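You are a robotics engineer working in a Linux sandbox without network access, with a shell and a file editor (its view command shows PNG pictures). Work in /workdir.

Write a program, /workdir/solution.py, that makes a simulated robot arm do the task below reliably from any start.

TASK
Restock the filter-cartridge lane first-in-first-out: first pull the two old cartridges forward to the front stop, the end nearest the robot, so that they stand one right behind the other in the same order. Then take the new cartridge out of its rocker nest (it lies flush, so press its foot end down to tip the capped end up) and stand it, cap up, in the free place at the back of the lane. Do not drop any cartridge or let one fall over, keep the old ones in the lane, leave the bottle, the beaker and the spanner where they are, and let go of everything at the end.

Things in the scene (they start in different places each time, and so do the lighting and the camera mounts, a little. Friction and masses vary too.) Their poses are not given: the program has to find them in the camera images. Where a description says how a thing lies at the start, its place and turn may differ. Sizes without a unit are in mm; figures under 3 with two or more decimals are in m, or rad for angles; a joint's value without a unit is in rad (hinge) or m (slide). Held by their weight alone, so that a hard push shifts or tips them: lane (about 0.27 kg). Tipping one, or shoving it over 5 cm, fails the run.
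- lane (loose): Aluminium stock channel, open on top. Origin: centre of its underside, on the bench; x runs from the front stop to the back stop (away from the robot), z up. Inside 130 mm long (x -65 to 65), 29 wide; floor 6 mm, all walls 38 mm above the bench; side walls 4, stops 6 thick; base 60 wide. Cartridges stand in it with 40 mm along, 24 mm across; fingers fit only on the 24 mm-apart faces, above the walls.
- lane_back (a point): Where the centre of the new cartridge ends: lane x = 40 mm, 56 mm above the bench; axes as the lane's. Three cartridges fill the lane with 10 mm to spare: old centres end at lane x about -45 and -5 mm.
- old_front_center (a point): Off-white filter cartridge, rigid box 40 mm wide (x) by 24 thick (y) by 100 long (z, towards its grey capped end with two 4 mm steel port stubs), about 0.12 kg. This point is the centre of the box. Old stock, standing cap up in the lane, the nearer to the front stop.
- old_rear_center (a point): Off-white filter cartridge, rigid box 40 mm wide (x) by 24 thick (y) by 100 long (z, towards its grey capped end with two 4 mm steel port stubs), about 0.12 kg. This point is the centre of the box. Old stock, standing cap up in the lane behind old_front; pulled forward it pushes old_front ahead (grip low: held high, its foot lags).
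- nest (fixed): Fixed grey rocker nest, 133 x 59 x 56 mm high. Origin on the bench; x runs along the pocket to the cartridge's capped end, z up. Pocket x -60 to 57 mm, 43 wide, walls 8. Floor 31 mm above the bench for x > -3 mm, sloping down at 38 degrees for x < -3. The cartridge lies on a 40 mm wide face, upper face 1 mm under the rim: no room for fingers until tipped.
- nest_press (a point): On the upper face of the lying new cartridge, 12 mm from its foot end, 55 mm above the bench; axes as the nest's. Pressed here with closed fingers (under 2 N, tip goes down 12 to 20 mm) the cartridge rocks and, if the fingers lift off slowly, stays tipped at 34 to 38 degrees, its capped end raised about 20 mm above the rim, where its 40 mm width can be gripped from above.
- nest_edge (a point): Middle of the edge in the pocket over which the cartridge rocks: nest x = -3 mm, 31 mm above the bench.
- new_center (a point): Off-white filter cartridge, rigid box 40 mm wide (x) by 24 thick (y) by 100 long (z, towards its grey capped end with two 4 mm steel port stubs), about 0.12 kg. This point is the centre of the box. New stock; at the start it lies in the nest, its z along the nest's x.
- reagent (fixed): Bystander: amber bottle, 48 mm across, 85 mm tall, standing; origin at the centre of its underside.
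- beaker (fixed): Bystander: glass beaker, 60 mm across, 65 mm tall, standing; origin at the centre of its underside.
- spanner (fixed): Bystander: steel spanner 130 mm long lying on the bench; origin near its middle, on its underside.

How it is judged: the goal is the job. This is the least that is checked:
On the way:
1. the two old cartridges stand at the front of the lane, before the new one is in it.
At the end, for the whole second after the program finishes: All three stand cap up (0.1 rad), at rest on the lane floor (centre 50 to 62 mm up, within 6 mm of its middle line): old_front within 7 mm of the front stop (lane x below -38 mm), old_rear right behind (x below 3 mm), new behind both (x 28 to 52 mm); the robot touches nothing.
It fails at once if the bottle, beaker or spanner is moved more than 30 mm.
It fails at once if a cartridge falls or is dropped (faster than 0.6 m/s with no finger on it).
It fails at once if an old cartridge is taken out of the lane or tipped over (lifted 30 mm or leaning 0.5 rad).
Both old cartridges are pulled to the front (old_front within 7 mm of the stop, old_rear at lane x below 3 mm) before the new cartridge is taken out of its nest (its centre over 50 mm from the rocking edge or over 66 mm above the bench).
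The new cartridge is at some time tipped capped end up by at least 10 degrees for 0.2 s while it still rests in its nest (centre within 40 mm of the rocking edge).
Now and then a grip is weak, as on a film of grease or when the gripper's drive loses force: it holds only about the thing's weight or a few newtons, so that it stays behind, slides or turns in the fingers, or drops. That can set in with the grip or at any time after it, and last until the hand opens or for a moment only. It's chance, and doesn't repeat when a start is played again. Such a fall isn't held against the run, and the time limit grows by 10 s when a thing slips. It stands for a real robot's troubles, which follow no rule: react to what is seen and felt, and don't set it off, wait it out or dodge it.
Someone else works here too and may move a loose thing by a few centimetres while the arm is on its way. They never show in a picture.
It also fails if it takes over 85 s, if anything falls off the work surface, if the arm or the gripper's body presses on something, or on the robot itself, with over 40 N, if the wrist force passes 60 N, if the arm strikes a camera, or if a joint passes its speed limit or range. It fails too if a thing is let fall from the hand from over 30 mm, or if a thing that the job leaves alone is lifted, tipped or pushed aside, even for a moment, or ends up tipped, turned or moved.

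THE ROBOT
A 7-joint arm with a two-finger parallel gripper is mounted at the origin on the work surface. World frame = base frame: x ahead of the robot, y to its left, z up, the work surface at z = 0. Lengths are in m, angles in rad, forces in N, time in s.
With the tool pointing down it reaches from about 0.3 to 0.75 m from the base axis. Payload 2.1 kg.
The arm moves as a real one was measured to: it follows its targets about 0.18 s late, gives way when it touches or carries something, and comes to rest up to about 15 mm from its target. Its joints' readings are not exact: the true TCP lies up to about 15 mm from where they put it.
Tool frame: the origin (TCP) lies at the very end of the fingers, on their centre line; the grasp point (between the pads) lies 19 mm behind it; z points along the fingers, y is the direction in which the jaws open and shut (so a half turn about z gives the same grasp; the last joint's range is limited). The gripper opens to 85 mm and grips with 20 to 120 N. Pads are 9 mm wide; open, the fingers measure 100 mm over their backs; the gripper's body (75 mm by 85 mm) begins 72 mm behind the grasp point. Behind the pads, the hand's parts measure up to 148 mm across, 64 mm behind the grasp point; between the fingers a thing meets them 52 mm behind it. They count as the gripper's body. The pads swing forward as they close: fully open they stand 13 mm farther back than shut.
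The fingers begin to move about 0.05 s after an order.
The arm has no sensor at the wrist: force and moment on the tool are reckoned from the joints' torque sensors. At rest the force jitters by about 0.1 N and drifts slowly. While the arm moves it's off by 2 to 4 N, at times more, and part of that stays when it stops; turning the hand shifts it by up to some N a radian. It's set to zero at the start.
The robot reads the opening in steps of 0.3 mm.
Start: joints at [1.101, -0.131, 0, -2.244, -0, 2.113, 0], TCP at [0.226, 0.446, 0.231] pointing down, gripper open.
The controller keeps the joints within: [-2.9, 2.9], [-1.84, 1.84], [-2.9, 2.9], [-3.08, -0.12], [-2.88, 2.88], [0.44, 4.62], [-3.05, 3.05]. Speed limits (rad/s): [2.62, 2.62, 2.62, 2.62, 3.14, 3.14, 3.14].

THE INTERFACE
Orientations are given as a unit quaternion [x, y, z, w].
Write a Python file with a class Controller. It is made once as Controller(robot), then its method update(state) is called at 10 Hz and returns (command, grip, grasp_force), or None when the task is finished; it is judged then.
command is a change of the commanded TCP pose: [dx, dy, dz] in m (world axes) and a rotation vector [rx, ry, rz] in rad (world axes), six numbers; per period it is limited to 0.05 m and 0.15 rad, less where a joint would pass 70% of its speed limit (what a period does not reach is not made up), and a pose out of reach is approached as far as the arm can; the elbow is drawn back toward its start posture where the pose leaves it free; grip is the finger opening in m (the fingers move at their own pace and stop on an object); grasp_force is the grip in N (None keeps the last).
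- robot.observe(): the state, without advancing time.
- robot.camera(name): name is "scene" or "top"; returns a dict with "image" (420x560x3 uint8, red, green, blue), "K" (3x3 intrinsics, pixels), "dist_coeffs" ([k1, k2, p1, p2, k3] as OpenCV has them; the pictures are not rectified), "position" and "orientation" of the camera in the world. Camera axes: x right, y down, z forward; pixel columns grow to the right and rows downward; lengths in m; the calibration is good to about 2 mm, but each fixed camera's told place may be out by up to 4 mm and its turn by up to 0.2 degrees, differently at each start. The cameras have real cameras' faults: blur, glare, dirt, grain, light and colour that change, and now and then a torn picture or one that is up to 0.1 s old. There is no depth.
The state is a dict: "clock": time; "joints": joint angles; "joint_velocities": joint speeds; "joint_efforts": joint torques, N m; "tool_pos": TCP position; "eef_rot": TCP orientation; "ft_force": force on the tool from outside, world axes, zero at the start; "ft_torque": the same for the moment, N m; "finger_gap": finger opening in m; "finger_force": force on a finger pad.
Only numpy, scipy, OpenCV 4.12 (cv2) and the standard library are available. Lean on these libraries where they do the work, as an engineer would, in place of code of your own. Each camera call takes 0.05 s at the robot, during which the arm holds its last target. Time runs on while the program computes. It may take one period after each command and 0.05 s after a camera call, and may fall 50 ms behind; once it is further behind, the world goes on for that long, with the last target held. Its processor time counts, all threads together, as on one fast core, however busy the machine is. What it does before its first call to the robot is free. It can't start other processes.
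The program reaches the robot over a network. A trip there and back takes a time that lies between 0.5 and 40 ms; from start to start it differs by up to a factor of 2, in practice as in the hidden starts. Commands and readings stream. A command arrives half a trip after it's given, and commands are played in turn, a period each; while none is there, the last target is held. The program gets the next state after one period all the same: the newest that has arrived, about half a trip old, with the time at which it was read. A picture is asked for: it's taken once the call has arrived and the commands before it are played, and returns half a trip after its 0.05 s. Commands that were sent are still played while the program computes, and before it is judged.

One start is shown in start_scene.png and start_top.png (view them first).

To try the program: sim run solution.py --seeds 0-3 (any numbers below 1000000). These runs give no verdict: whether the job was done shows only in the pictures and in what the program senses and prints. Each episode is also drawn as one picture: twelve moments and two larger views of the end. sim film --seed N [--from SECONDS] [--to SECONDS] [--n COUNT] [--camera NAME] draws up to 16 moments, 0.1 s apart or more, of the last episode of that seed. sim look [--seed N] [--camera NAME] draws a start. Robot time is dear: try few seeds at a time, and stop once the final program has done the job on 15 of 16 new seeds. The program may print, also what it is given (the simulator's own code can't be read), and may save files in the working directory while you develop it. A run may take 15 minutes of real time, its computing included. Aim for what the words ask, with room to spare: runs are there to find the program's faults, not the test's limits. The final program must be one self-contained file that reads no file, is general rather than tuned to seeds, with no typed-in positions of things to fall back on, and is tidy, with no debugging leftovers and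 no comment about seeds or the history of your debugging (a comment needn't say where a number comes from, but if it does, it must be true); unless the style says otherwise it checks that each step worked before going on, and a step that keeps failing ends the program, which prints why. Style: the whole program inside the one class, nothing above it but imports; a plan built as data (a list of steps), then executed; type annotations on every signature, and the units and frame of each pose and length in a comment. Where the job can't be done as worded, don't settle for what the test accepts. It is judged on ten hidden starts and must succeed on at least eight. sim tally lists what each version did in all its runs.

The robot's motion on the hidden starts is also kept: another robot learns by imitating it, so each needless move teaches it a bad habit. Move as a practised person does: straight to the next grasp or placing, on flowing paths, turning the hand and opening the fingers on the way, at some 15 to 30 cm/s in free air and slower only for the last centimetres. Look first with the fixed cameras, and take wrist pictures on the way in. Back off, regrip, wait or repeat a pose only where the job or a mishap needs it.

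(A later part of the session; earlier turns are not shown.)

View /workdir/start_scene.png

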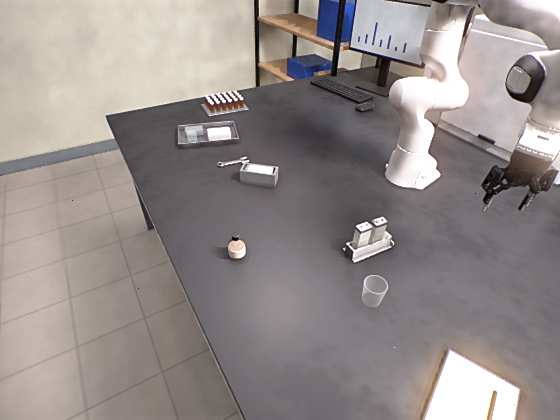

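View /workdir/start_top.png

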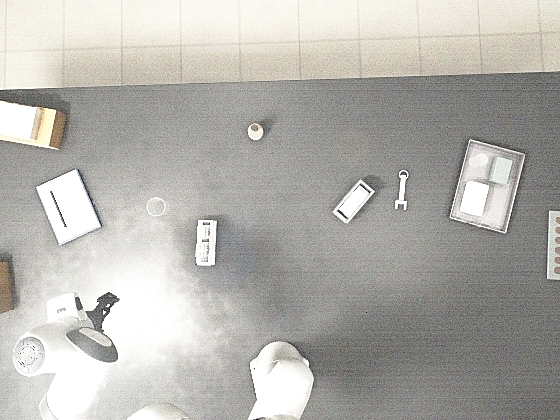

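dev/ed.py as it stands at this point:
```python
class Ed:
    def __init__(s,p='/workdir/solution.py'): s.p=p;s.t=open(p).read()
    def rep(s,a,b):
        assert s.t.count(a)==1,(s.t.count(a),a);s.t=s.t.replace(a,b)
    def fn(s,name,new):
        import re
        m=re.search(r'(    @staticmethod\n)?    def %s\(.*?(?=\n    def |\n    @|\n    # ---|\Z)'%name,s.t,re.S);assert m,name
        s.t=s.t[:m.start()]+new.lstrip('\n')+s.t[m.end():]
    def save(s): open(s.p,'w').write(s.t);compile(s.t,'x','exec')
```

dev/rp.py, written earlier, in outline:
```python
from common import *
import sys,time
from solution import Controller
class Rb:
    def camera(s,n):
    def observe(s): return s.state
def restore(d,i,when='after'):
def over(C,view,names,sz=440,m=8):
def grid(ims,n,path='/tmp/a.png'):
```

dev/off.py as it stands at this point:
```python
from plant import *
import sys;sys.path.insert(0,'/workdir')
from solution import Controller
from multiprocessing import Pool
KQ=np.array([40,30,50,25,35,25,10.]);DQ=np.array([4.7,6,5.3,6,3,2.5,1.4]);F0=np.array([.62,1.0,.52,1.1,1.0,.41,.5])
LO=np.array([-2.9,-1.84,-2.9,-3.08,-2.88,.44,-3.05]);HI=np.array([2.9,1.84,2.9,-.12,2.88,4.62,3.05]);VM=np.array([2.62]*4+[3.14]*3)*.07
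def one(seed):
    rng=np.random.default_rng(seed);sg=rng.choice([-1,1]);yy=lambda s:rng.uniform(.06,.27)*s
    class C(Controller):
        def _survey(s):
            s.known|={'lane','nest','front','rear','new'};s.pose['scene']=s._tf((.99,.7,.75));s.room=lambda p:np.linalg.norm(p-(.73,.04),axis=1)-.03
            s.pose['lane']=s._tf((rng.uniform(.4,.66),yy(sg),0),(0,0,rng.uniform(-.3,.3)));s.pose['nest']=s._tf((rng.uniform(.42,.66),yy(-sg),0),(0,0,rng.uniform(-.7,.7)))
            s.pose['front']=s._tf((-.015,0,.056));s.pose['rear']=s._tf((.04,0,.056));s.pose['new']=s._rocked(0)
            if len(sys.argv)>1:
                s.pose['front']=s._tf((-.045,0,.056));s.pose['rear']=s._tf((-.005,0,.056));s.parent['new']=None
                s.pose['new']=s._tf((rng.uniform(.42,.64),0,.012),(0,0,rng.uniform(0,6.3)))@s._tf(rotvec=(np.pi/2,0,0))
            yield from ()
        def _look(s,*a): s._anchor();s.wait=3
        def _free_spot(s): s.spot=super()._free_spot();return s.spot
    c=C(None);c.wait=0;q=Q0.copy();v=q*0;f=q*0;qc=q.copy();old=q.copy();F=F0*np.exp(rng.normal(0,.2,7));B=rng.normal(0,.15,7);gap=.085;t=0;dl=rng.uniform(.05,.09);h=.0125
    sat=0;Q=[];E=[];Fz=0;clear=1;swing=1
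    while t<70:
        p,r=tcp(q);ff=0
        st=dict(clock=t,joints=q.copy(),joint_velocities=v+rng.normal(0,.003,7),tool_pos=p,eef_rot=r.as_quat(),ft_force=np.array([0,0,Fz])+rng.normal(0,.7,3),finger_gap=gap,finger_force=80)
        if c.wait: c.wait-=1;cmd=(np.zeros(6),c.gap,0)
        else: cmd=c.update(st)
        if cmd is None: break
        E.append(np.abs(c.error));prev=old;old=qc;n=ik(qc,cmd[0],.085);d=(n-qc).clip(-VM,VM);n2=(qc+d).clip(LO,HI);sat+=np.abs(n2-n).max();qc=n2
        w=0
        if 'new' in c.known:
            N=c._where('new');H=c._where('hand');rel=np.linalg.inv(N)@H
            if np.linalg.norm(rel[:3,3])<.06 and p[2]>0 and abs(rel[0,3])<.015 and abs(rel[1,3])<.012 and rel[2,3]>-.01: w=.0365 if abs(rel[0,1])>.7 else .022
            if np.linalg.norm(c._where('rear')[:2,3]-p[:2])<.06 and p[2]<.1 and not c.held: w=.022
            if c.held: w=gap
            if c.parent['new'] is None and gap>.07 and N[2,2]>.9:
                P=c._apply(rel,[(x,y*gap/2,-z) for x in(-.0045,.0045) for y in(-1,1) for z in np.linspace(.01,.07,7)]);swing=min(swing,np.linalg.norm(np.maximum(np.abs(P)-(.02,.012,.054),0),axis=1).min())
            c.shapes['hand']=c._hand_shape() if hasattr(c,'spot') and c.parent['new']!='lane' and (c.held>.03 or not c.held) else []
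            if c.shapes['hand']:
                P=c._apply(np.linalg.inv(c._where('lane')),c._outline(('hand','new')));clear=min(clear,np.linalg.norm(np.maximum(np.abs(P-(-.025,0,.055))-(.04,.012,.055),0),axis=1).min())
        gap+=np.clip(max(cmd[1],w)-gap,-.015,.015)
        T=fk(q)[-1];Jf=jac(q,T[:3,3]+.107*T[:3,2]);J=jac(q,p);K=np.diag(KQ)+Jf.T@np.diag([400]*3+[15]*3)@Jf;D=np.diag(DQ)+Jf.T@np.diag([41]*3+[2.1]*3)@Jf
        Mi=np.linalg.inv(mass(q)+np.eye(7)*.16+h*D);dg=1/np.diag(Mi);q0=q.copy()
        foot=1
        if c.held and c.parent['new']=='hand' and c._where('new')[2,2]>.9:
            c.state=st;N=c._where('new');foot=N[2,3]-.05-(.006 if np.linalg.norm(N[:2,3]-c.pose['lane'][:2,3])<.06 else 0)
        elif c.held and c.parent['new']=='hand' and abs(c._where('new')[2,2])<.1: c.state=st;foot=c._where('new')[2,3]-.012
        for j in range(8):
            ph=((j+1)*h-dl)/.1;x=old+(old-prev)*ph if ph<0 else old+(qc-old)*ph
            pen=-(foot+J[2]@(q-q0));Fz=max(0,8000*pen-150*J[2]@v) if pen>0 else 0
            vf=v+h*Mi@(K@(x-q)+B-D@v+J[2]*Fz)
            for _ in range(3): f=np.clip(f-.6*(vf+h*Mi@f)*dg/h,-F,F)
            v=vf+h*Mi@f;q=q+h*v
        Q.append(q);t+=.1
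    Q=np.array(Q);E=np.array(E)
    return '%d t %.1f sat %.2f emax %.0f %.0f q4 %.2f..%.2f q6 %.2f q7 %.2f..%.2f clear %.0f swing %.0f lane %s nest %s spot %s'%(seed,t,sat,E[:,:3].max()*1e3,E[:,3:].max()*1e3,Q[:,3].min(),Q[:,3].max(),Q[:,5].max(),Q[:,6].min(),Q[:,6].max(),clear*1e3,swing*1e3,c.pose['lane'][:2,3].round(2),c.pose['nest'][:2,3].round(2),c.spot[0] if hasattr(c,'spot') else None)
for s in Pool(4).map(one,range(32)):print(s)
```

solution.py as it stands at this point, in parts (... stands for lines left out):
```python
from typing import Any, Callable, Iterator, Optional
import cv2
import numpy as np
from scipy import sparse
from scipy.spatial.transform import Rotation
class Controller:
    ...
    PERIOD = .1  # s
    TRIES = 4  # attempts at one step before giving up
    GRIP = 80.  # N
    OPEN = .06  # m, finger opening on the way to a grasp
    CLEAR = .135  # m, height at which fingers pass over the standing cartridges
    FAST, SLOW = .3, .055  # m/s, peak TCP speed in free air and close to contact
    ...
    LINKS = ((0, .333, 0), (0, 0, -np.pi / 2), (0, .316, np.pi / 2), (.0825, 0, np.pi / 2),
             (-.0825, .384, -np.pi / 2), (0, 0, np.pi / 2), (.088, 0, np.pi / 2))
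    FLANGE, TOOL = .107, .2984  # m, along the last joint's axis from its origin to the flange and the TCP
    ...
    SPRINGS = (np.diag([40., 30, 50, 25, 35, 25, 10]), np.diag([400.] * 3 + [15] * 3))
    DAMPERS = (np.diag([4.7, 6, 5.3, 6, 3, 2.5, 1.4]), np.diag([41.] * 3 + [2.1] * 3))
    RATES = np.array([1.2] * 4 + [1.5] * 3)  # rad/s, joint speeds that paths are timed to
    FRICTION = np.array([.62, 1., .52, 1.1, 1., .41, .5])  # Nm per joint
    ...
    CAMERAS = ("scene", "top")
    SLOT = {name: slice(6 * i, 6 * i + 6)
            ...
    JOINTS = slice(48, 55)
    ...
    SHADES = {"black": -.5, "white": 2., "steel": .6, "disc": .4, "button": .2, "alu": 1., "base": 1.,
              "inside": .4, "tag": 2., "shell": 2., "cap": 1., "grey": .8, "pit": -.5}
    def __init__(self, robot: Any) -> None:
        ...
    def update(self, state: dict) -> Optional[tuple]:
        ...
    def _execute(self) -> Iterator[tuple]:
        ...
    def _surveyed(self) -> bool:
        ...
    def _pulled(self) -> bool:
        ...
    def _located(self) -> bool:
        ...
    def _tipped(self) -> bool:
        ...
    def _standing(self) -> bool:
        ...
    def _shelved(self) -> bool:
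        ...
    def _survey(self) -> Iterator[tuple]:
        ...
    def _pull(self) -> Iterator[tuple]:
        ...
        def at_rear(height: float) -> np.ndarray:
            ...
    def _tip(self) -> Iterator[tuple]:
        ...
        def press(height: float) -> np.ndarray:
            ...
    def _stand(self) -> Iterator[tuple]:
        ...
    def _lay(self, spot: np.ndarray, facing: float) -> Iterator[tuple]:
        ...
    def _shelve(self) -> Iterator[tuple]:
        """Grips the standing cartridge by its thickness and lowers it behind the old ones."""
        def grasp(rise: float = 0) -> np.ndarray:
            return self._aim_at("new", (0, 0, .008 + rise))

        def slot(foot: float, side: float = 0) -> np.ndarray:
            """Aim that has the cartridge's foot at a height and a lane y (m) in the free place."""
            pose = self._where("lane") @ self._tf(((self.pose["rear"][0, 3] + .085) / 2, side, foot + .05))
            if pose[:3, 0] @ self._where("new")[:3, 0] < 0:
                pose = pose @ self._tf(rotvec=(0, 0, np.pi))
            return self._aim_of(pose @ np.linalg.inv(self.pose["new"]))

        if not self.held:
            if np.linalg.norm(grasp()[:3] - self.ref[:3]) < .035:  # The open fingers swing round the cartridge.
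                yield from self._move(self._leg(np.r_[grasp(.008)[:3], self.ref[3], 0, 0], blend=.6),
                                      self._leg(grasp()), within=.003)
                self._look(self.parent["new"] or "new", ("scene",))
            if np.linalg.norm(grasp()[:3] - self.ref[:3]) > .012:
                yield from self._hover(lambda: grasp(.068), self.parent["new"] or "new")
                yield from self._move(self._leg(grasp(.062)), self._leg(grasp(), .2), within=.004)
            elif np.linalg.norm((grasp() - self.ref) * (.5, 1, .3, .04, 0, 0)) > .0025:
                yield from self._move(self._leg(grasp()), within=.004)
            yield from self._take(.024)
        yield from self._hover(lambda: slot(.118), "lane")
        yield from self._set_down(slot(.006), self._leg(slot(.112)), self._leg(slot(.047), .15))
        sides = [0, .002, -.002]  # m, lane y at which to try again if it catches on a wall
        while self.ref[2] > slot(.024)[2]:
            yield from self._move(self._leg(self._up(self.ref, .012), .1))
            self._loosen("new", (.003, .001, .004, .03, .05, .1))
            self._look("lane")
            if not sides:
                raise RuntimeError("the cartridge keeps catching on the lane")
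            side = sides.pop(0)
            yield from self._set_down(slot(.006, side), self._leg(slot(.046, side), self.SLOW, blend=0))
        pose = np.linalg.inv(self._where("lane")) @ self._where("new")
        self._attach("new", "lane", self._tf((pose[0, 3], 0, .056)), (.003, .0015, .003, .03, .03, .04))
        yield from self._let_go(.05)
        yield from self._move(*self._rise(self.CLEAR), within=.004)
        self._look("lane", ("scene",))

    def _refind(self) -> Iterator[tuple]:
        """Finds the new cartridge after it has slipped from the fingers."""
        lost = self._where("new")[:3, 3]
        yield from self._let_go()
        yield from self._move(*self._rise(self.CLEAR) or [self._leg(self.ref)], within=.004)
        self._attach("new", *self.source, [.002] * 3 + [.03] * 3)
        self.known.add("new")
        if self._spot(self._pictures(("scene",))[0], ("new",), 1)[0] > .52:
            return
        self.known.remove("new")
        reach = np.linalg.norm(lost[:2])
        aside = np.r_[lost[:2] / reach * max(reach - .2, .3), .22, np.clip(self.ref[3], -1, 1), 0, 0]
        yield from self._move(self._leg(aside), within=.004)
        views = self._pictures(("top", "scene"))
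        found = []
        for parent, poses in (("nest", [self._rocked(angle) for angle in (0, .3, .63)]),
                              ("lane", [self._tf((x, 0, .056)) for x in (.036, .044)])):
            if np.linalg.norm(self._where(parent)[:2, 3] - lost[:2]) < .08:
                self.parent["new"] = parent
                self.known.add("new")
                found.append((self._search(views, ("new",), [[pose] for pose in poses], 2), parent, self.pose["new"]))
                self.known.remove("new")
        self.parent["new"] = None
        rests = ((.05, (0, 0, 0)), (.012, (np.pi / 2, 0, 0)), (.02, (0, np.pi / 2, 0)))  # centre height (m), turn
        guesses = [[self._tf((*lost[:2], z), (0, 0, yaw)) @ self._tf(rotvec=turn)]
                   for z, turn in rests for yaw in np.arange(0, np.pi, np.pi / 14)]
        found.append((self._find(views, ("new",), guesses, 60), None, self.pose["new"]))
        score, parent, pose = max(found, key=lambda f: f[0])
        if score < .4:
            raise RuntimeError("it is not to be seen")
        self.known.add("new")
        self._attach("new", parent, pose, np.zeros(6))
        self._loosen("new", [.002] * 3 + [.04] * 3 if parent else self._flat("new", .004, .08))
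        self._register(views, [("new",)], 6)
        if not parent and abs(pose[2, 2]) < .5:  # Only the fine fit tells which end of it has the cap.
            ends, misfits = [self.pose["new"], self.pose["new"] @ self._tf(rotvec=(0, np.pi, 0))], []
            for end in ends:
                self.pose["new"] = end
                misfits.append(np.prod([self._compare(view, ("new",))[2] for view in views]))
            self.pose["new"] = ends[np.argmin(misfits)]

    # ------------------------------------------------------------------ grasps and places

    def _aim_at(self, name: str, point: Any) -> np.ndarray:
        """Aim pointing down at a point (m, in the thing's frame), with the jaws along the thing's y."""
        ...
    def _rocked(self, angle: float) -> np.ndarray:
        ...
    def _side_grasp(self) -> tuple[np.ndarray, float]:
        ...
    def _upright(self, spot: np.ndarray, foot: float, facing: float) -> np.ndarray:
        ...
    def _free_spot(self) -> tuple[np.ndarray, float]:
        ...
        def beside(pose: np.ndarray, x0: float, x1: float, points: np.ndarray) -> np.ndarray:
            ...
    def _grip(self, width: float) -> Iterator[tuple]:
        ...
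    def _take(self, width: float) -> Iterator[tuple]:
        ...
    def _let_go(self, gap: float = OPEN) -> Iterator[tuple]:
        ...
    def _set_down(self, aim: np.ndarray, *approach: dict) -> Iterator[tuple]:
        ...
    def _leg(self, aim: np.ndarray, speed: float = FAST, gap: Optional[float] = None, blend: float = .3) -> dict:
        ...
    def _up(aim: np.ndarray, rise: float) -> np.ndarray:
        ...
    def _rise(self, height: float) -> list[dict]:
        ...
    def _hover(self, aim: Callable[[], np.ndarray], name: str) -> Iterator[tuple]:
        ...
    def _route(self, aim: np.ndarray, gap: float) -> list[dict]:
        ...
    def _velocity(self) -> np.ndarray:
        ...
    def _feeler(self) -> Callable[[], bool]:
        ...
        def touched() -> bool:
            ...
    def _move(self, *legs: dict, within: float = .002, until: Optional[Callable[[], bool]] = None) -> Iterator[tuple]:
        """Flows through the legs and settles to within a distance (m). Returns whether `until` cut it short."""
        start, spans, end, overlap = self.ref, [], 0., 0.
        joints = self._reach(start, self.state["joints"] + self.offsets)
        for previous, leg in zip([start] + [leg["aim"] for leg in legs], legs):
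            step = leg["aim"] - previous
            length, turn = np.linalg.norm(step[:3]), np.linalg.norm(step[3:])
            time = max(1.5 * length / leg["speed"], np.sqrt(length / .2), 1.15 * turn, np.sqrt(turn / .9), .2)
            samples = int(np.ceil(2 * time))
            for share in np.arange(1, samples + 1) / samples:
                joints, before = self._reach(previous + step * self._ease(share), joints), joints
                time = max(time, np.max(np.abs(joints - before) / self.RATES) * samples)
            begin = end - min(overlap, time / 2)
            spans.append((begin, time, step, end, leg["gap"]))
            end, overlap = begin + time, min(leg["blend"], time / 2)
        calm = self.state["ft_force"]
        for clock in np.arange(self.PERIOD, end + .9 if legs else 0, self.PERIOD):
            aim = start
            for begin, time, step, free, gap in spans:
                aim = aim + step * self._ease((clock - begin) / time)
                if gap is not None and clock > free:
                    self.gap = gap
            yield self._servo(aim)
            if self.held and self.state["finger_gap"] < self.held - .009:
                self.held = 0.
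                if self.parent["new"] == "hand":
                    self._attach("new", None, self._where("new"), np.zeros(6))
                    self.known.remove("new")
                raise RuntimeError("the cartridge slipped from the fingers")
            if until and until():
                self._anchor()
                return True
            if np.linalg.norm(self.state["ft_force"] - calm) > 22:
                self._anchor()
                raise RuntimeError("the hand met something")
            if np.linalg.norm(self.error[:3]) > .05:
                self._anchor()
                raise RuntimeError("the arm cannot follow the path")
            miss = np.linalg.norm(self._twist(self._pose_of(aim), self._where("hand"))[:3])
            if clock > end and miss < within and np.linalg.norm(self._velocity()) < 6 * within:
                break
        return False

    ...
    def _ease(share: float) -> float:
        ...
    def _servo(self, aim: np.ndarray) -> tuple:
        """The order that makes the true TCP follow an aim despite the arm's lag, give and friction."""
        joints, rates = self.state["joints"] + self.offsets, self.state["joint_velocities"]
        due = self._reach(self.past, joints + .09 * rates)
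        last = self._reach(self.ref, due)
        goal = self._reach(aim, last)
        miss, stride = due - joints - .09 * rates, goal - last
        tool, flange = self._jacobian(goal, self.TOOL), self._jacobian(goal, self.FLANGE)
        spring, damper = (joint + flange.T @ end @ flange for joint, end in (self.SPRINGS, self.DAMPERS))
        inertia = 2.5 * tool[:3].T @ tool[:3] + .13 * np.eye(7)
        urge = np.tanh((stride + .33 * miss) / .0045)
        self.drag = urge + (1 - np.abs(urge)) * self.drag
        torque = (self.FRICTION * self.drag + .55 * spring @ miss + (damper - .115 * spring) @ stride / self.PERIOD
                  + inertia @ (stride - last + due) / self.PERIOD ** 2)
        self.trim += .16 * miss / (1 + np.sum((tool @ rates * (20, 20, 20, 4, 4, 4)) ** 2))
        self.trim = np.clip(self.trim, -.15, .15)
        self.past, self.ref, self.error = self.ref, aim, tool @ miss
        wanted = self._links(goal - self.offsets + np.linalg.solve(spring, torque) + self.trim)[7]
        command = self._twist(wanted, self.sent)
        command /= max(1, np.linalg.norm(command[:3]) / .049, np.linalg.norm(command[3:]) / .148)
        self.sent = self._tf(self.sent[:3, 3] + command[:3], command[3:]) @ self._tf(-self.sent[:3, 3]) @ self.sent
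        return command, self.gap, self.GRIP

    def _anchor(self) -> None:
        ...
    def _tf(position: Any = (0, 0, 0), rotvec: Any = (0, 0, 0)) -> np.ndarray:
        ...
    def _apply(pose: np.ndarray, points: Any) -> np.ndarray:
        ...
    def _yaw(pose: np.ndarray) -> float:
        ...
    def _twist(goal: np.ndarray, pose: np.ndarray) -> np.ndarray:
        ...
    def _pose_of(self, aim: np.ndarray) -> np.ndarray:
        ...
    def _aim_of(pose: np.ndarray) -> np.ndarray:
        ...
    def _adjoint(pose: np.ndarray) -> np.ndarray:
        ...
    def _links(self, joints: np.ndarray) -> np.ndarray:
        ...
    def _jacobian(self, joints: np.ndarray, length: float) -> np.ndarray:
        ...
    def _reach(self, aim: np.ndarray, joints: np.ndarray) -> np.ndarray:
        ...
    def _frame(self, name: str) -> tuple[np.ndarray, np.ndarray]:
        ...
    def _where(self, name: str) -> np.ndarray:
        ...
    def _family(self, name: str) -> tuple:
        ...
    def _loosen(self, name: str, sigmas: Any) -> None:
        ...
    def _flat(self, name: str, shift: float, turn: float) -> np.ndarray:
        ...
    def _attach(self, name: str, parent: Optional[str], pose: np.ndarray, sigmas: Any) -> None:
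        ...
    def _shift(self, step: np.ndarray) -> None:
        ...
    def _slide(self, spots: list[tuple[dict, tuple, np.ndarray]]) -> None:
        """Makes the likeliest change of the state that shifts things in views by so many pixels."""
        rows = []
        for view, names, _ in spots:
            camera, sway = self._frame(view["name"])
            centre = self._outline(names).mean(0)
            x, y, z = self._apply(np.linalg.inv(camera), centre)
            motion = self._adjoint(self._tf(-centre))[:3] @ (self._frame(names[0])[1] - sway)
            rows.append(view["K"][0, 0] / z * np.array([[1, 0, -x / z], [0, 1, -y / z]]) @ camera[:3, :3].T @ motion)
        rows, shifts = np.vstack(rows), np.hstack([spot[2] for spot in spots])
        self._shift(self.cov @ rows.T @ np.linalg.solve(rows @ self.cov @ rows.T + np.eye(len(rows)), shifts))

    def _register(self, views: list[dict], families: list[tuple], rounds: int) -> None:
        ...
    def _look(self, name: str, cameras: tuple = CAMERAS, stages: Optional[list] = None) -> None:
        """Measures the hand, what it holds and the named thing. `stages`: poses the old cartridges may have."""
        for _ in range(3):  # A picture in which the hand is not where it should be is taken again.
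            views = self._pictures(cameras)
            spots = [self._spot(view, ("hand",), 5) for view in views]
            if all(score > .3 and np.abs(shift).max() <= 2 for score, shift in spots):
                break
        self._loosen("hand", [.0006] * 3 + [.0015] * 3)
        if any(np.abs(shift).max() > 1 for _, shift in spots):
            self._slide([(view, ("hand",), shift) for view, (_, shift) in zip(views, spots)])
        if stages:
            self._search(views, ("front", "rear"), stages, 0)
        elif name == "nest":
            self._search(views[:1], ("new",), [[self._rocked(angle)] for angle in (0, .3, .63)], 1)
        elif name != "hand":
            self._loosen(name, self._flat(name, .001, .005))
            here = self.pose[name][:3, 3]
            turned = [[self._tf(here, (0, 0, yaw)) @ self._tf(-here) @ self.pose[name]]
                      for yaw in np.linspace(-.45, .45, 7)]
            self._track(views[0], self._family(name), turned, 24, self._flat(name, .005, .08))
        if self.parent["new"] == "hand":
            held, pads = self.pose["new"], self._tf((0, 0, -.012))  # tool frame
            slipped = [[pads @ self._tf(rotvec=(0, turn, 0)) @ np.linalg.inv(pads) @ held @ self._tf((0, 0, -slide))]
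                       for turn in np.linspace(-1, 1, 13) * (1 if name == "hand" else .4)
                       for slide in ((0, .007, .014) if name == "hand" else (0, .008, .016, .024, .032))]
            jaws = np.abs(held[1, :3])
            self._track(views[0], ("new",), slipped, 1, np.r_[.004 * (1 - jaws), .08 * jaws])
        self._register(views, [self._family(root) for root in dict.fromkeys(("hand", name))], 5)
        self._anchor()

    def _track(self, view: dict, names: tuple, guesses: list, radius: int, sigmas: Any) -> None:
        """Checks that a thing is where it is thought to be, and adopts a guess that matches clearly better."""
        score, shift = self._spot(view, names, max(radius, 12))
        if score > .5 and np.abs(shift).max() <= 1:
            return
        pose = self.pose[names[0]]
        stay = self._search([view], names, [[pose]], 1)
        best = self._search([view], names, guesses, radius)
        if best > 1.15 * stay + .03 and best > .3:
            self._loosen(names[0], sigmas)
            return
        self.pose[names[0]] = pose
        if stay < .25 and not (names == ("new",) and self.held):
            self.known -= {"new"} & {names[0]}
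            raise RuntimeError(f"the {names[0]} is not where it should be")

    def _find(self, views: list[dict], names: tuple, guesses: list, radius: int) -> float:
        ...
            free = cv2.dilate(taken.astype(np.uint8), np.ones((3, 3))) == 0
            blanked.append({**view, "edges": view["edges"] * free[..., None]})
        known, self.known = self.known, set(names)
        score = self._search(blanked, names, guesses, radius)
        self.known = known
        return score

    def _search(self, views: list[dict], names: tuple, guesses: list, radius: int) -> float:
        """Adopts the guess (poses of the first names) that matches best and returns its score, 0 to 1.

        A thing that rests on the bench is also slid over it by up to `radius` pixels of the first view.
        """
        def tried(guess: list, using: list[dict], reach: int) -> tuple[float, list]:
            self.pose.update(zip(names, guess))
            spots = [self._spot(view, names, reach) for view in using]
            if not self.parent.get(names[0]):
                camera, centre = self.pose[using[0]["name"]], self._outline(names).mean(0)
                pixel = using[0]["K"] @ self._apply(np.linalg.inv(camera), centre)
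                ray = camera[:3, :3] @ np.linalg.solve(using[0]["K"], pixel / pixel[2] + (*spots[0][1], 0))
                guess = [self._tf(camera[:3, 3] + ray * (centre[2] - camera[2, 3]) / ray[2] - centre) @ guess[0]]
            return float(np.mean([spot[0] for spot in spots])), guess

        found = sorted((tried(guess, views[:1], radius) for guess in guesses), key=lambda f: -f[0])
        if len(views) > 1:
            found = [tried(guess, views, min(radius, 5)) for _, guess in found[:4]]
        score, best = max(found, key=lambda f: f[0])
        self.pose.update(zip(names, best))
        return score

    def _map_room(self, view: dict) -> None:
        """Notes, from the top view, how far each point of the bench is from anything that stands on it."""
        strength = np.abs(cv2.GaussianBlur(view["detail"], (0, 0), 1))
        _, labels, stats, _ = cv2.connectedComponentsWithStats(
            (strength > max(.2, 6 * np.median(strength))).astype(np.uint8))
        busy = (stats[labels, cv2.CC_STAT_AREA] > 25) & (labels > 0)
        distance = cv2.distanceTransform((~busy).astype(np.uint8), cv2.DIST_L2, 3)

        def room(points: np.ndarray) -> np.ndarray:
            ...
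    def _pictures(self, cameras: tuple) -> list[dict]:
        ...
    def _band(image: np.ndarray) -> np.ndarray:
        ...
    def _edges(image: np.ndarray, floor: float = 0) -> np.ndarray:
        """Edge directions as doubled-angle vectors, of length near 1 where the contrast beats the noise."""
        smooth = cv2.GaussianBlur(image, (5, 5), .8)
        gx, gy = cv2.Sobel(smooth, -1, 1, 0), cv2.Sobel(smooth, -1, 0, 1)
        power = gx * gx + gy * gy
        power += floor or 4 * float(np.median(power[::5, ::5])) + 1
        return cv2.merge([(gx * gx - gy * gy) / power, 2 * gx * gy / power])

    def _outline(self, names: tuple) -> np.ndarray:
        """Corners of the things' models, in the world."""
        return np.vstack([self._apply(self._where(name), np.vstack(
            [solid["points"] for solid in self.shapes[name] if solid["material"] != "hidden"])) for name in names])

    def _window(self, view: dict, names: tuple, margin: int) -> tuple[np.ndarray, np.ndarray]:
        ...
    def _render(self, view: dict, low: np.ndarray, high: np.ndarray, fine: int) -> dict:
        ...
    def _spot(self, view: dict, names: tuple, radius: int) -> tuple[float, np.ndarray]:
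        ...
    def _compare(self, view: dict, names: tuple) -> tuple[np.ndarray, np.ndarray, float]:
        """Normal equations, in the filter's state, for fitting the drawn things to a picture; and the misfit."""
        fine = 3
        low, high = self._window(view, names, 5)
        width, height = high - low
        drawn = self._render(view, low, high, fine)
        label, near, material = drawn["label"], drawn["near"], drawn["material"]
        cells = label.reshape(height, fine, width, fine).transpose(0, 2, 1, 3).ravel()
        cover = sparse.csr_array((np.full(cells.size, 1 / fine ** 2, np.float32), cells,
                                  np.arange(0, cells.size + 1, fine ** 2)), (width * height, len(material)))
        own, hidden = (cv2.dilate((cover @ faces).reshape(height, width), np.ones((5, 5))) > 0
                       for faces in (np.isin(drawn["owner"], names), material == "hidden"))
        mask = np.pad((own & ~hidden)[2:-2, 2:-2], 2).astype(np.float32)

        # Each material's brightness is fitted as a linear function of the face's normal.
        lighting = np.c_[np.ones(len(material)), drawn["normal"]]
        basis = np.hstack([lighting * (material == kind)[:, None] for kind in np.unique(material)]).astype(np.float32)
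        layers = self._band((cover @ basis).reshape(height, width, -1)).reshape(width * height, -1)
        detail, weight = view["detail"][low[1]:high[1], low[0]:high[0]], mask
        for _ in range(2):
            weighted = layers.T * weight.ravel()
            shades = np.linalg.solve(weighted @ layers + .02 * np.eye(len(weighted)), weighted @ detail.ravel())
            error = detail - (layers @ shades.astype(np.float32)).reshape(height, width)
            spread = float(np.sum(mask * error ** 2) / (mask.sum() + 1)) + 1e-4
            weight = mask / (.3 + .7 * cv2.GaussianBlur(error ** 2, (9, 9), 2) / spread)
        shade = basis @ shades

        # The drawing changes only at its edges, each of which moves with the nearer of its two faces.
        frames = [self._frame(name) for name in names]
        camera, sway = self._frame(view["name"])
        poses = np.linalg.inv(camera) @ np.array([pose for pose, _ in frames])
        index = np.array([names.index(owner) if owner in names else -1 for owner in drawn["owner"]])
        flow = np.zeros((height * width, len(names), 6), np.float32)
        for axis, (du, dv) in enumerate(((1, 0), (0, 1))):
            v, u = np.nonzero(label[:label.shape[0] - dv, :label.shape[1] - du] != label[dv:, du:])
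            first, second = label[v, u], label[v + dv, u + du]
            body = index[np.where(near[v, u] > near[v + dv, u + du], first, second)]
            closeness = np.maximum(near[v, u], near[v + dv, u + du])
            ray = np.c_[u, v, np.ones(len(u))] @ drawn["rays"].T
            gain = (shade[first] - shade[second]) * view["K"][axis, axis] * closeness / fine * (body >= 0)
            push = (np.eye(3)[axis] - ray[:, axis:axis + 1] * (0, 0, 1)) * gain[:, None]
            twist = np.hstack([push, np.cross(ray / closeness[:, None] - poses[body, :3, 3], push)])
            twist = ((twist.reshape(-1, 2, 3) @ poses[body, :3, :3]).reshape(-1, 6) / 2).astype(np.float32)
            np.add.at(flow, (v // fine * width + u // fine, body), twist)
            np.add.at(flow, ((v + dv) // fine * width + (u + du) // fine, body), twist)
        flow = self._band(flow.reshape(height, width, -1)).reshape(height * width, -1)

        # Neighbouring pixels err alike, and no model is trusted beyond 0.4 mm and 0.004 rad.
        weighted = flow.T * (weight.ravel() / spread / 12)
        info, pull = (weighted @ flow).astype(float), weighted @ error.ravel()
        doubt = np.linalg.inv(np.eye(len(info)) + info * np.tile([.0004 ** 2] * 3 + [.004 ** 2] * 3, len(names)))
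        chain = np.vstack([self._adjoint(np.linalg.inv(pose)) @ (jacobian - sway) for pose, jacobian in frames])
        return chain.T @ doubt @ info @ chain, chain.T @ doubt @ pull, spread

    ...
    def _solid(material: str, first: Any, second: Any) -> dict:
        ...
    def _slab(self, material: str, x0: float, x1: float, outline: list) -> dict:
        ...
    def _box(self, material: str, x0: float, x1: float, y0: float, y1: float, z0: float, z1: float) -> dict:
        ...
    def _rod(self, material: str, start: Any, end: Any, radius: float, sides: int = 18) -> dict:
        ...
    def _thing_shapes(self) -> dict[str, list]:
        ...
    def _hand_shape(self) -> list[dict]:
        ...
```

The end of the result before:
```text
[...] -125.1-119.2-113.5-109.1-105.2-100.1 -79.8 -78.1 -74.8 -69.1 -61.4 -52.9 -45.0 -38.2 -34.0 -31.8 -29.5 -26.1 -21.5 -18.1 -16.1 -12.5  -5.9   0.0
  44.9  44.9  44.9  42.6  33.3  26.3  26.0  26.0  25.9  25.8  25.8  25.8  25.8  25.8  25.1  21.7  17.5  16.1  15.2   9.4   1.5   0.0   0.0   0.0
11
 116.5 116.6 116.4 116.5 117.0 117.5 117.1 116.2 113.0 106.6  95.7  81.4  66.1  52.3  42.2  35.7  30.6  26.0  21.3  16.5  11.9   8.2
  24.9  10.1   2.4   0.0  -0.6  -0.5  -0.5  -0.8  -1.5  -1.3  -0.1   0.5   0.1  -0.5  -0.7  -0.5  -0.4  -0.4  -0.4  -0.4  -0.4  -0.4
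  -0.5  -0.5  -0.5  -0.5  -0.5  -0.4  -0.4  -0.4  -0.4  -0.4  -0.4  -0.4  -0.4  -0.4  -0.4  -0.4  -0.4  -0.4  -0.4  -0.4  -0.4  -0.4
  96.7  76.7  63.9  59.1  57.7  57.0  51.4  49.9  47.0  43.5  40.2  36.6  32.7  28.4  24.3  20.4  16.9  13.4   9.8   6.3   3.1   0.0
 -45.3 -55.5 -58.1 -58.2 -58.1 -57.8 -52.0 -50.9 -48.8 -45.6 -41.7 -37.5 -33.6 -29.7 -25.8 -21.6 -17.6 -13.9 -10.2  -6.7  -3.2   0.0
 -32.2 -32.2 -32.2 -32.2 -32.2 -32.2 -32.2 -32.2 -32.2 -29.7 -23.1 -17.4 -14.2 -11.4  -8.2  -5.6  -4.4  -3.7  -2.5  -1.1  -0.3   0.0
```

```bash
cd /workdir/dev; export OMP_NUM_THREADS=1 OPENBLAS_NUM_THREADS=1; nproc; python3 - <<'P'
t=open('off.py').read()
t=t.replace("from solution import Controller","SRC=open('/workdir/solution.py').read()")
t=t.replace("def one(seed):\n","def one(a):\n    seed,reps=a;src=SRC\n    for x,y in reps:\n        assert x in src,x\n        src=src.replace(x,y)\n    ns={'print':lambda *a:0};exec(src,ns);Controller=ns['Controller'];lat=0\n")
t=t.replace("if len(sys.argv)>1:","if 0:")
t=t.replace("        for j in range(8):","        if c.held and c.held<.03 and c.parent['new']=='hand' and .026<foot<.04 and np.linalg.norm(N[:2,3]-c.pose['lane'][:2,3])<.06: lat=max(lat,abs(c._apply(np.linalg.inv(c.pose['lane']),c._apply(N,(0,0,-.05)))[1]))\n        for j in range(8):")
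i=t.index("    return '%d t")
t=t[:i]+"""    return t,lat*1e3,np.sqrt((E[:,:3]**2).sum(1).mean())*1e3,E[:,:3].max()*1e3
def test(*reps):
    r=np.array(Pool(4).map(one,[(s,reps) for s in range(24)]));print([y for x,y in reps],'t %.1f lat mean %.2f top %s rms %.2f max %.1f'%(np.median(r[:,0]),r[:,1].mean(),np.sort(r[:,1])[-4:].round(1),r[:,2].mean(),r[:,3].mean()),flush=True)
"""
open('off2.py','w').write(t)
P
time python3 -c "
from off2 import *
test()
test(('.55 * spring @ miss','.3 * spring @ miss'))
test(('.55 * spring @ miss','spring @ (.55*miss+.03*((last-due)/.1-rates+nul))'),('        urge =','        nul=rates-np.linalg.pinv(tool)@tool@rates\n        urge ='))
test(('        urge = np.tanh((stride +','        nul=rates-np.linalg.pinv(tool)@tool@rates\n        urge = np.tanh((stride+.1*nul +'))
"
```

```text
1
[] t 25.9 lat mean 0.62 top [1.  1.1 1.4 1.4] rms 3.56 max 11.9
['.3 * spring @ miss'] t 25.8 lat mean 0.67 top [1.2 1.2 1.3 1.5] rms 3.59 max 11.9
['spring @ (.55*miss+.03*((last-due)/.1-rates+nul))', '        nul=rates-np.linalg.pinv(tool)@tool@rates\n        urge ='] t 26.0 lat mean 0.78 top [1.2 1.4 1.4 1.6] rms 3.59 max 11.5
['        nul=rates-np.linalg.pinv(tool)@tool@rates\n        urge = np.tanh((stride+.1*nul +'] t 25.9 lat mean 0.52 top [0.9 0.9 0.9 1.1] rms 3.41 max 11.7

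real	1m16.654s
user	4m54.335s
sys	0m0.386s
```

```bash
cd /workdir/dev; export OMP_NUM_THREADS=1 OPENBLAS_NUM_THREADS=1; sed -i 's/F=F0\*np.exp(rng.normal(0,.2,7))/F=F0*np.exp(rng.normal(-.1,.3,7))/' off2.py; time python3 -c "
from off2 import *
N=('        urge = np.tanh((stride +','        nul=rates-np.linalg.pinv(tool)@tool@rates\n        urge = np.tanh((stride+.1*nul +')
Z=('(20, 20, 20, 4, 4, 4)','(20, 20, 5, 4, 4, 4)')
test()
test(N)
test(Z)
test(N,Z)
test(N,Z,('.55 * spring @ miss','.3 * spring @ miss'))
test(N,Z,('.16 * miss','.24 * miss'))
test(N,('(20, 20, 20, 4, 4, 4)','(10, 10, 5, 3, 3, 3)'))
"
```

```text
[] t 26.0 lat mean 0.68 top [1.  1.4 1.6 2. ] rms 3.71 max 12.3
['        nul=rates-np.linalg.pinv(tool)@tool@rates\n        urge = np.tanh((stride+.1*nul +'] t 25.8 lat mean 0.53 top [0.9 1.  1.1 1.3] rms 3.55 max 12.1
['(20, 20, 5, 4, 4, 4)'] t 26.0 lat mean 0.73 top [1.3 1.5 1.9 2.2] rms 3.72 max 12.3
['        nul=rates-np.linalg.pinv(tool)@tool@rates\n        urge = np.tanh((stride+.1*nul +', '(20, 20, 5, 4, 4, 4)'] t 25.8 lat mean 0.54 top [0.9 1.  1.3 1.4] rms 3.57 max 12.1
['        nul=rates-np.linalg.pinv(tool)@tool@rates\n        urge = np.tanh((stride+.1*nul +', '(20, 20, 5, 4, 4, 4)', '.3 * spring @ miss'] t 25.9 lat mean 0.51 top [0.9 1.1 1.3 1.4] rms 3.64 max 12.1
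['        nul=rates-np.linalg.pinv(tool)@tool@rates\n        urge = np.tanh((stride+.1*nul +', '(20, 20, 5, 4, 4, 4)', '.24 * miss'] t 25.8 lat mean 0.52 top [1.  1.1 1.3 1.3] rms 3.72 max 12.4
['        nul=rates-np.linalg.pinv(tool)@tool@rates\n        urge = np.tanh((stride+.1*nul +', '(10, 10, 5, 3, 3, 3)'] t 25.8 lat mean 0.56 top [0.9 0.9 1.2 1.3] rms 3.58 max 12.0

real	2m15.749s
user	8m41.761s
sys	0m0.605s
```

```bash
cd /workdir/dev; export OMP_NUM_THREADS=1 OPENBLAS_NUM_THREADS=1; cp ../solution.py v4.py; python3 - <<'P'
from ed import Ed
e=Ed()
e.rep("""        urge = np.tanh((stride + .33 * miss) / .0045)
""","""        swivel = rates - np.linalg.pinv(tool) @ tool @ rates  # rad/s, of the elbow drifting back to its posture
        urge = np.tanh((stride + swivel * self.PERIOD + .33 * miss) / .0045)
""")
e.rep("""            if np.linalg.norm(self.state["ft_force"] - calm) > 22:
""","""            if min(np.linalg.norm(self.state["ft_force"] - zero) for zero in (0, calm)) > 22:
""")
e.rep("""        sides = [0, .002, -.002]  # m, lane y at which to try again if it catches on a wall
        while self.ref[2] > slot(.024)[2]:
            yield from self._move(self._leg(self._up(self.ref, .012), .1))
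            self._loosen("new", (.003, .001, .004, .03, .05, .1))
            self._look("lane")
            if not sides:
                raise RuntimeError("the cartridge keeps catching on the lane")
            side = sides.pop(0)
            yield from self._set_down(slot(.006, side), self._leg(slot(.046, side), self.SLOW, blend=0))
""","""        away = np.sign((slot(0) - self.ref)[:3] @ self._where("lane")[:3, 1])
        sides = [away * y for y in (.001, -.002, .003)]  # m, lane y at which to try again if it catches on a wall
        while self.ref[2] > slot(.024)[2]:
            yield from self._move(self._leg(self._up(self.ref, .01), .1), within=.004)
            if not sides:
                raise RuntimeError("the cartridge keeps catching on the lane")
            self._loosen("new", (.003, 0, .004, 0, .04, 0))
            self._look("lane")
            side = sides.pop(0)
            yield from self._move(self._leg(slot(.045, side), self.SLOW), within=.0015)
            yield from self._set_down(slot(.006, side))
""")
e.rep("""            self._loosen(name, self._flat(name, .001, .005))""","""            self._loosen(name, self._flat(name, .0005, .004))""")
e.rep("""self._track(views[0], self._family(name), turned, 24, self._flat(name, .005, .08))""","""self._track(views[0], self._family(name), turned, 28, self._flat(name, .005, .08))""")
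e.rep("""                       for turn in np.linspace(-1, 1, 13) * (1 if name == "hand" else .4)
                       for slide in ((0, .007, .014) if name == "hand" else (0, .008, .016, .024, .032))]
            jaws = np.abs(held[1, :3])
            self._track(views[0], ("new",), slipped, 1, np.r_[.004 * (1 - jaws), .08 * jaws])
""","""                       for turn in (np.linspace(-1, 1, 15) if name == "hand" else np.linspace(-.4, .4, 7))
                       for slide in ((.004,) if name == "hand" else (.006, .026))]
            jaws = np.abs(held[1, :3])
            self._track(views[0], ("new",), slipped, 7, np.r_[.004 * (1 - jaws), .08 * jaws])
""")
e.rep("if stay < .25 and","if stay < .18 and")
e.fn('_search','''
    def _search(self, views: list[dict], names: tuple, guesses: list, radius: int) -> float:
        """Adopts the guess (poses of the first names) that matches best and returns its score, 0 to 1.

        A thing on the bench is also slid over it, and a held one between the pads, by up to `radius`
        pixels of the first view.
        """
        parent = self.parent.get(names[0])
        base = self._where(parent)[:3, :3] if parent else np.eye(3)
        free = {None: (1, 1, 0), "hand": (1, 0, 1)}.get(parent)  # the parent's axes along which it can slide

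        def tried(guess: list, using: list[dict], reach: int) -> tuple[float, list]:
            self.pose.update(zip(names, guess))
            spots = [self._spot(view, names, reach) for view in using]
            if free:
                rows = self._parallax(using[0], self._outline(names).mean(0)) @ base * free
                guess = [self._tf(np.linalg.pinv(rows, .25) @ spots[0][1]) @ guess[0]]
            return float(np.mean([spot[0] for spot in spots])), guess

        found = sorted((tried(guess, views[:1], radius) for guess in guesses), key=lambda f: -f[0])
        if len(views) > 1:
            found = [tried(guess, views, min(radius, 5)) for _, guess in found[:4]]
        score, best = max(found, key=lambda f: f[0])
        self.pose.update(zip(names, best))
        return score
''')
e.rep("""            camera, sway = self._frame(view["name"])
            centre = self._outline(names).mean(0)
            x, y, z = self._apply(np.linalg.inv(camera), centre)
            motion = self._adjoint(self._tf(-centre))[:3] @ (self._frame(names[0])[1] - sway)
            rows.append(view["K"][0, 0] / z * np.array([[1, 0, -x / z], [0, 1, -y / z]]) @ camera[:3, :3].T @ motion)
""","""            centre = self._outline(names).mean(0)
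            motion = self._frame(names[0])[1] - self._frame(view["name"])[1]
            rows.append(self._parallax(view, centre) @ self._adjoint(self._tf(-centre))[:3] @ motion)
""")
e.rep("""    def _outline(self""","""    def _parallax(self, view: dict, point: np.ndarray) -> np.ndarray:
        \"\"\"Pixels by which a point (m) moves in a view per m along each world axis.\"\"\"
        camera = self.pose[view["name"]]
        x, y, z = self._apply(np.linalg.inv(camera), point)
        return view["K"][0, 0] / z * np.array([[1, 0, -x / z], [0, 1, -y / z]]) @ camera[:3, :3].T

    def _outline(self""")
e.fn('_refind','''
    def _refind(self) -> Iterator[tuple]:
        """Finds the new cartridge after it has slipped: where it was gripped, or else with the hand aside."""
        lost = self._where("new")
        yield from self._let_go()
        yield from self._move(*self._rise(self.CLEAR) or [self._leg(self.ref)], within=.004)
        self._attach("new", *self.source, [.002] * 3 + [.03] * 3)
        if self._find(self._pictures(("scene",)), ("new",), [[self.pose["new"]]], 1, False) > .45:
            self.known.add("new")
            return
        reach = np.linalg.norm(lost[:2, 3])
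        aside = np.r_[lost[:2, 3] / reach * max(reach - .2, .3), .22, np.clip(self.ref[3], -1, 1), 0, 0]
        yield from self._move(self._leg(aside), within=.004)
        views = self._pictures(("top", "scene"))
        rests = ((.05, (0, 0, 0)), (.012, (np.pi / 2, 0, 0)), (.02, (0, np.pi / 2, 0)))  # centre height (m), turn
        places = [(None, [self._tf((*lost[:2, 3], z), (0, 0, yaw)) @ self._tf(rotvec=turn)
                          for z, turn in rests for yaw in np.arange(0, np.pi, np.pi / 14)]),
                  ("nest", [self._rocked(angle) for angle in (0, .3, .63)]),
                  ("lane", [self._tf((x, 0, .056)) for x in (.036, .044)])]
        found = []
        for parent, poses in places:
            if not parent or np.linalg.norm(self._where(parent)[:2, 3] - lost[:2, 3]) < .09:
                self.parent["new"] = parent
                score = self._find(views, ("new",), [[pose] for pose in poses], 2 if parent else 60, not parent)
                found.append((score, parent, self.pose["new"]))
        score, parent, pose = max(found, key=lambda f: f[0])
        if score < .3:
            self._attach("new", None, lost, np.zeros(6))
            raise RuntimeError("it is not to be seen")
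        self.known.add("new")
        self._attach("new", parent, pose, np.zeros(6))
        self._loosen("new", [.002] * 3 + [.04] * 3 if parent else self._flat("new", .004, .08))
        self._register(views, [("new",)], 6)
        if not parent and abs(pose[2, 2]) < .5:  # Only the fine fit tells which end of it has the cap.
            ends, misfits = [self.pose["new"], self.pose["new"] @ self._tf(rotvec=(0, np.pi, 0))], []
            for end in ends:
                self.pose["new"] = end
                misfits.append(np.prod([self._compare(view, ("new",))[2] for view in views]))
            self.pose["new"] = ends[np.argmin(misfits)]
''')
e.fn('_find','''
    def _find(self, views: list[dict], names: tuple, guesses: list, radius: int, apart: bool = True) -> float:
        """Searches for things not yet known. If they lie apart, the edges of all known things are disregarded."""
        def blanked(view: dict) -> dict:
            taken = self._render(view, np.zeros(2, int), np.array(view["detail"].shape[::-1]), 1)["label"] > 0
            free = cv2.dilate(taken.astype(np.uint8), np.ones((3, 3))) == 0
            return {**view, "edges": view["edges"] * free[..., None]}

        if apart:
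            views = [blanked(view) for view in views]
        known, self.known = self.known, set(names) if apart else self.known | set(names)
        score = self._search(views, names, guesses, radius)
        self.known = known
        return score
''')
e.save()
P
cat > t1.py <<'P'
from rp import *
# replay the in-hand looks, and lane looks with a displaced estimate
class T(Controller): pass
rng=np.random.default_rng(0)
for sd in range(2,12):
    d=run(sd)
    for i,L in enumerate(d['looks']):
        if 'fam' not in L or i==0: continue
        nm=L['fam'][-1][0];B=L['before']
        if B['parent']['new']=='hand':
            C,v,_=restore(d,i,'before');t=time.process_time();C._look(nm);t=time.process_time()-t
            print(sd,i,nm,'held d',(C._twist(C.pose['new'],B['pose']['new'])*1e3).round(1),'t %.2f'%t)
        if nm=='lane' and len(v if 0 else L['shots'])>=2 and i<10:
            o=[]
            for k in range(3):
                C,v,_=restore(d,i,'before');a=rng.uniform(0,6.3);r=rng.uniform(.015,.05)
                C.pose['lane']=C.pose['lane']@C._tf((r*np.cos(a),r*np.sin(a),0),(0,0,rng.uniform(-.3,.3)))
                try: C._look('lane');o.append((C._twist(C.pose['lane'],L['after']['pose']['lane'])[[0,1,5]]*1e3).round(1))
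                except RuntimeError as m:o.append(str(m))
            print('    moved',sd,i,*o)
P
python3 t1.py
```

```text
    moved 2 1 [0.2 0.5 1.2] [-0.3  1.1 -4.1] [ 0.7  0.6 -1.9]
2 4 hand held d [-0.2 -0.  -0.4  2.3 -8.3  2.4] t 0.17
2 6 lane held d [-0.   0.  -0.  -0.9  4.9  1.3] t 0.12
    moved 2 6 [ 0.7  2.3 -2.3] [ 1.1  2.2 -3.7] [0.7 0.9 1.1]
    moved 3 1 [-0.1  0.3  0.1] [-0.1  1.2 -7.4] [ 0.1  1.2 -2.1]
3 4 hand held d [ -2.4   0.   -0.   -0.1 -24.    0.4] t 0.10
3 6 lane held d [ 0.7  0.1  0.1 -0.8 -8.6 -0.5] t 0.14
    moved 3 6 [ 0.1  1.1 -6.3] [-0.   1.2 -8.1] [ 0.   1.3 -5.3]
    moved 4 1 [ 0.9  1.7 23.2] [ 1.1  2.1 29.1] [-0.9 -2.   3.9]
4 4 hand held d [ -3.    0.    1.   -0.8 -34.8  -0.1] t 0.12
4 6 lane held d [-0.5 -0.   0.8 -0.  -1.6  0. ] t 0.15
    moved 4 6 [0.2 0.9 6.9] [ 1.7  4.2 15.9] [ 1.7  5.3 19.7]
    moved 5 1 [1.3 1.7 3. ] [0.7 0.9 4.9] [0.6 0.6 4.3]
    moved 5 3 [ 0.   0.8 -0.8] [0.2 1.5 3.5] [-0.1  0.3 -0.5]
5 6 hand held d [ -3.    0.1   3.3  -1.3 -34.    0.7] t 0.16
5 8 lane held d [ 3.3  0.   1.7 -0.6  5.6  1.1] t 0.15
    moved 5 8 [0.6 0.4 1.3] [-0.  -0.2  1.5] [0.6 1.3 1.6]
    moved 6 1 [0.9 1.3 3.2] [-0.3 -2.3 -4.8] [0.5 2.1 2.8]
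6 4 hand held d [-1.1  0.   1.5 -0.6 -7.5  0.1] t 0.17
6 6 lane held d [-0.3 -0.   2.3 -0.3 -0.8  0.1] t 0.20
    moved 6 6 [0.7 2.6 0.4] [-1.   0.3 -3.2] [ 1.3  5.1 -2.8]
    moved 7 1 [-0.3 -0.9 -2. ] [1.1 1.6 1.1] [ 0.5  0.6 -5.4]
7 4 hand held d [ -3.5   0.1   2.8  -1.5 -24.9  -0.5] t 0.11
7 6 lane held d [-0.6 -0.  -0.  -0.3 -6.5  0.3] t 0.16
    moved 7 6 [2.  2.  0.1] [ 1.8  2.1 -1.8] [ -0.7  -0.1 -10.6]
    moved 8 1 [ 0.  -2.1  5.8] [-0.2 -2.2  3.7] [-0.3 -2.7  3.1]
8 7 hand held d [ -2.5   0.1  -5.5   0.7 -20.9   1.3] t 0.28
8 9 lane held d [ 1.9  0.   0.6 -1.   4.3 -0.1] t 0.21
    moved 8 9 [ -0.4  -1.  -13.6] [-0.6 -0.9  6.8] [-0.5 -2.1 -1.8]
    moved 9 1 [ 0.4  0.6 -1.2] [-0.  -0.2  2.2] [0.3 0.5 1.8]
9 6 hand held d [ -4.3   0.1   0.1   0.1 -24.7   2. ] t 0.24
9 8 lane held d [ 1.5  0.   0.2 -0.5 17.6  1.9] t 0.15
    moved 9 8 [-0.1 -0.1  2.7] [-0.6 -0.1  4.1] [-0.2  0.2  3.3]
    moved 10 1 [ 0.1 -0.8 -4.3] [-0.3  0.2 -0. ] [ 0.6  0.9 -3.1]
10 7 hand held d [ 2.2  0.   9.3 -0.7 24.2  3. ] t 0.18
10 9 lane held d [ 0.9  0.  -0.2 -0.6 -4.7  0.4] t 0.08
    moved 10 9 [-0.4  0.1 -2.2] [-0.1  1.4  0. ] [-0.1  1.4  0.2]
10 10 lane held d [  1.1  -0.    1.  -18.2   8.6  30.5] t 0.13
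10 11 lane held d [-0.  -0.1 -0.6 -5.9 -7.  -5.5] t 0.08
10 12 lane held d [ 0.8  0.  -0.2 -6.  -4.4 -8.3] t 0.09
10 13 lane held d [  0.1  -0.1   0.2 -10.3   8.   27.7] t 0.09
10 14 lane held d [ 0.  -0.1 -0.1 -5.3  3.  21.7] t 0.09
    moved 11 1 [0.1 0.1 7.8] [-0.7 -0.6 -1.1] [0.1 0.2 7.5]
11 5 hand held d [ -1.    0.    2.2   0.3 -12.    0.2] t 0.21
11 14 lane held d [-0.7 -0.   0.5 -0.1  7.5  0.1] t 0.15
```

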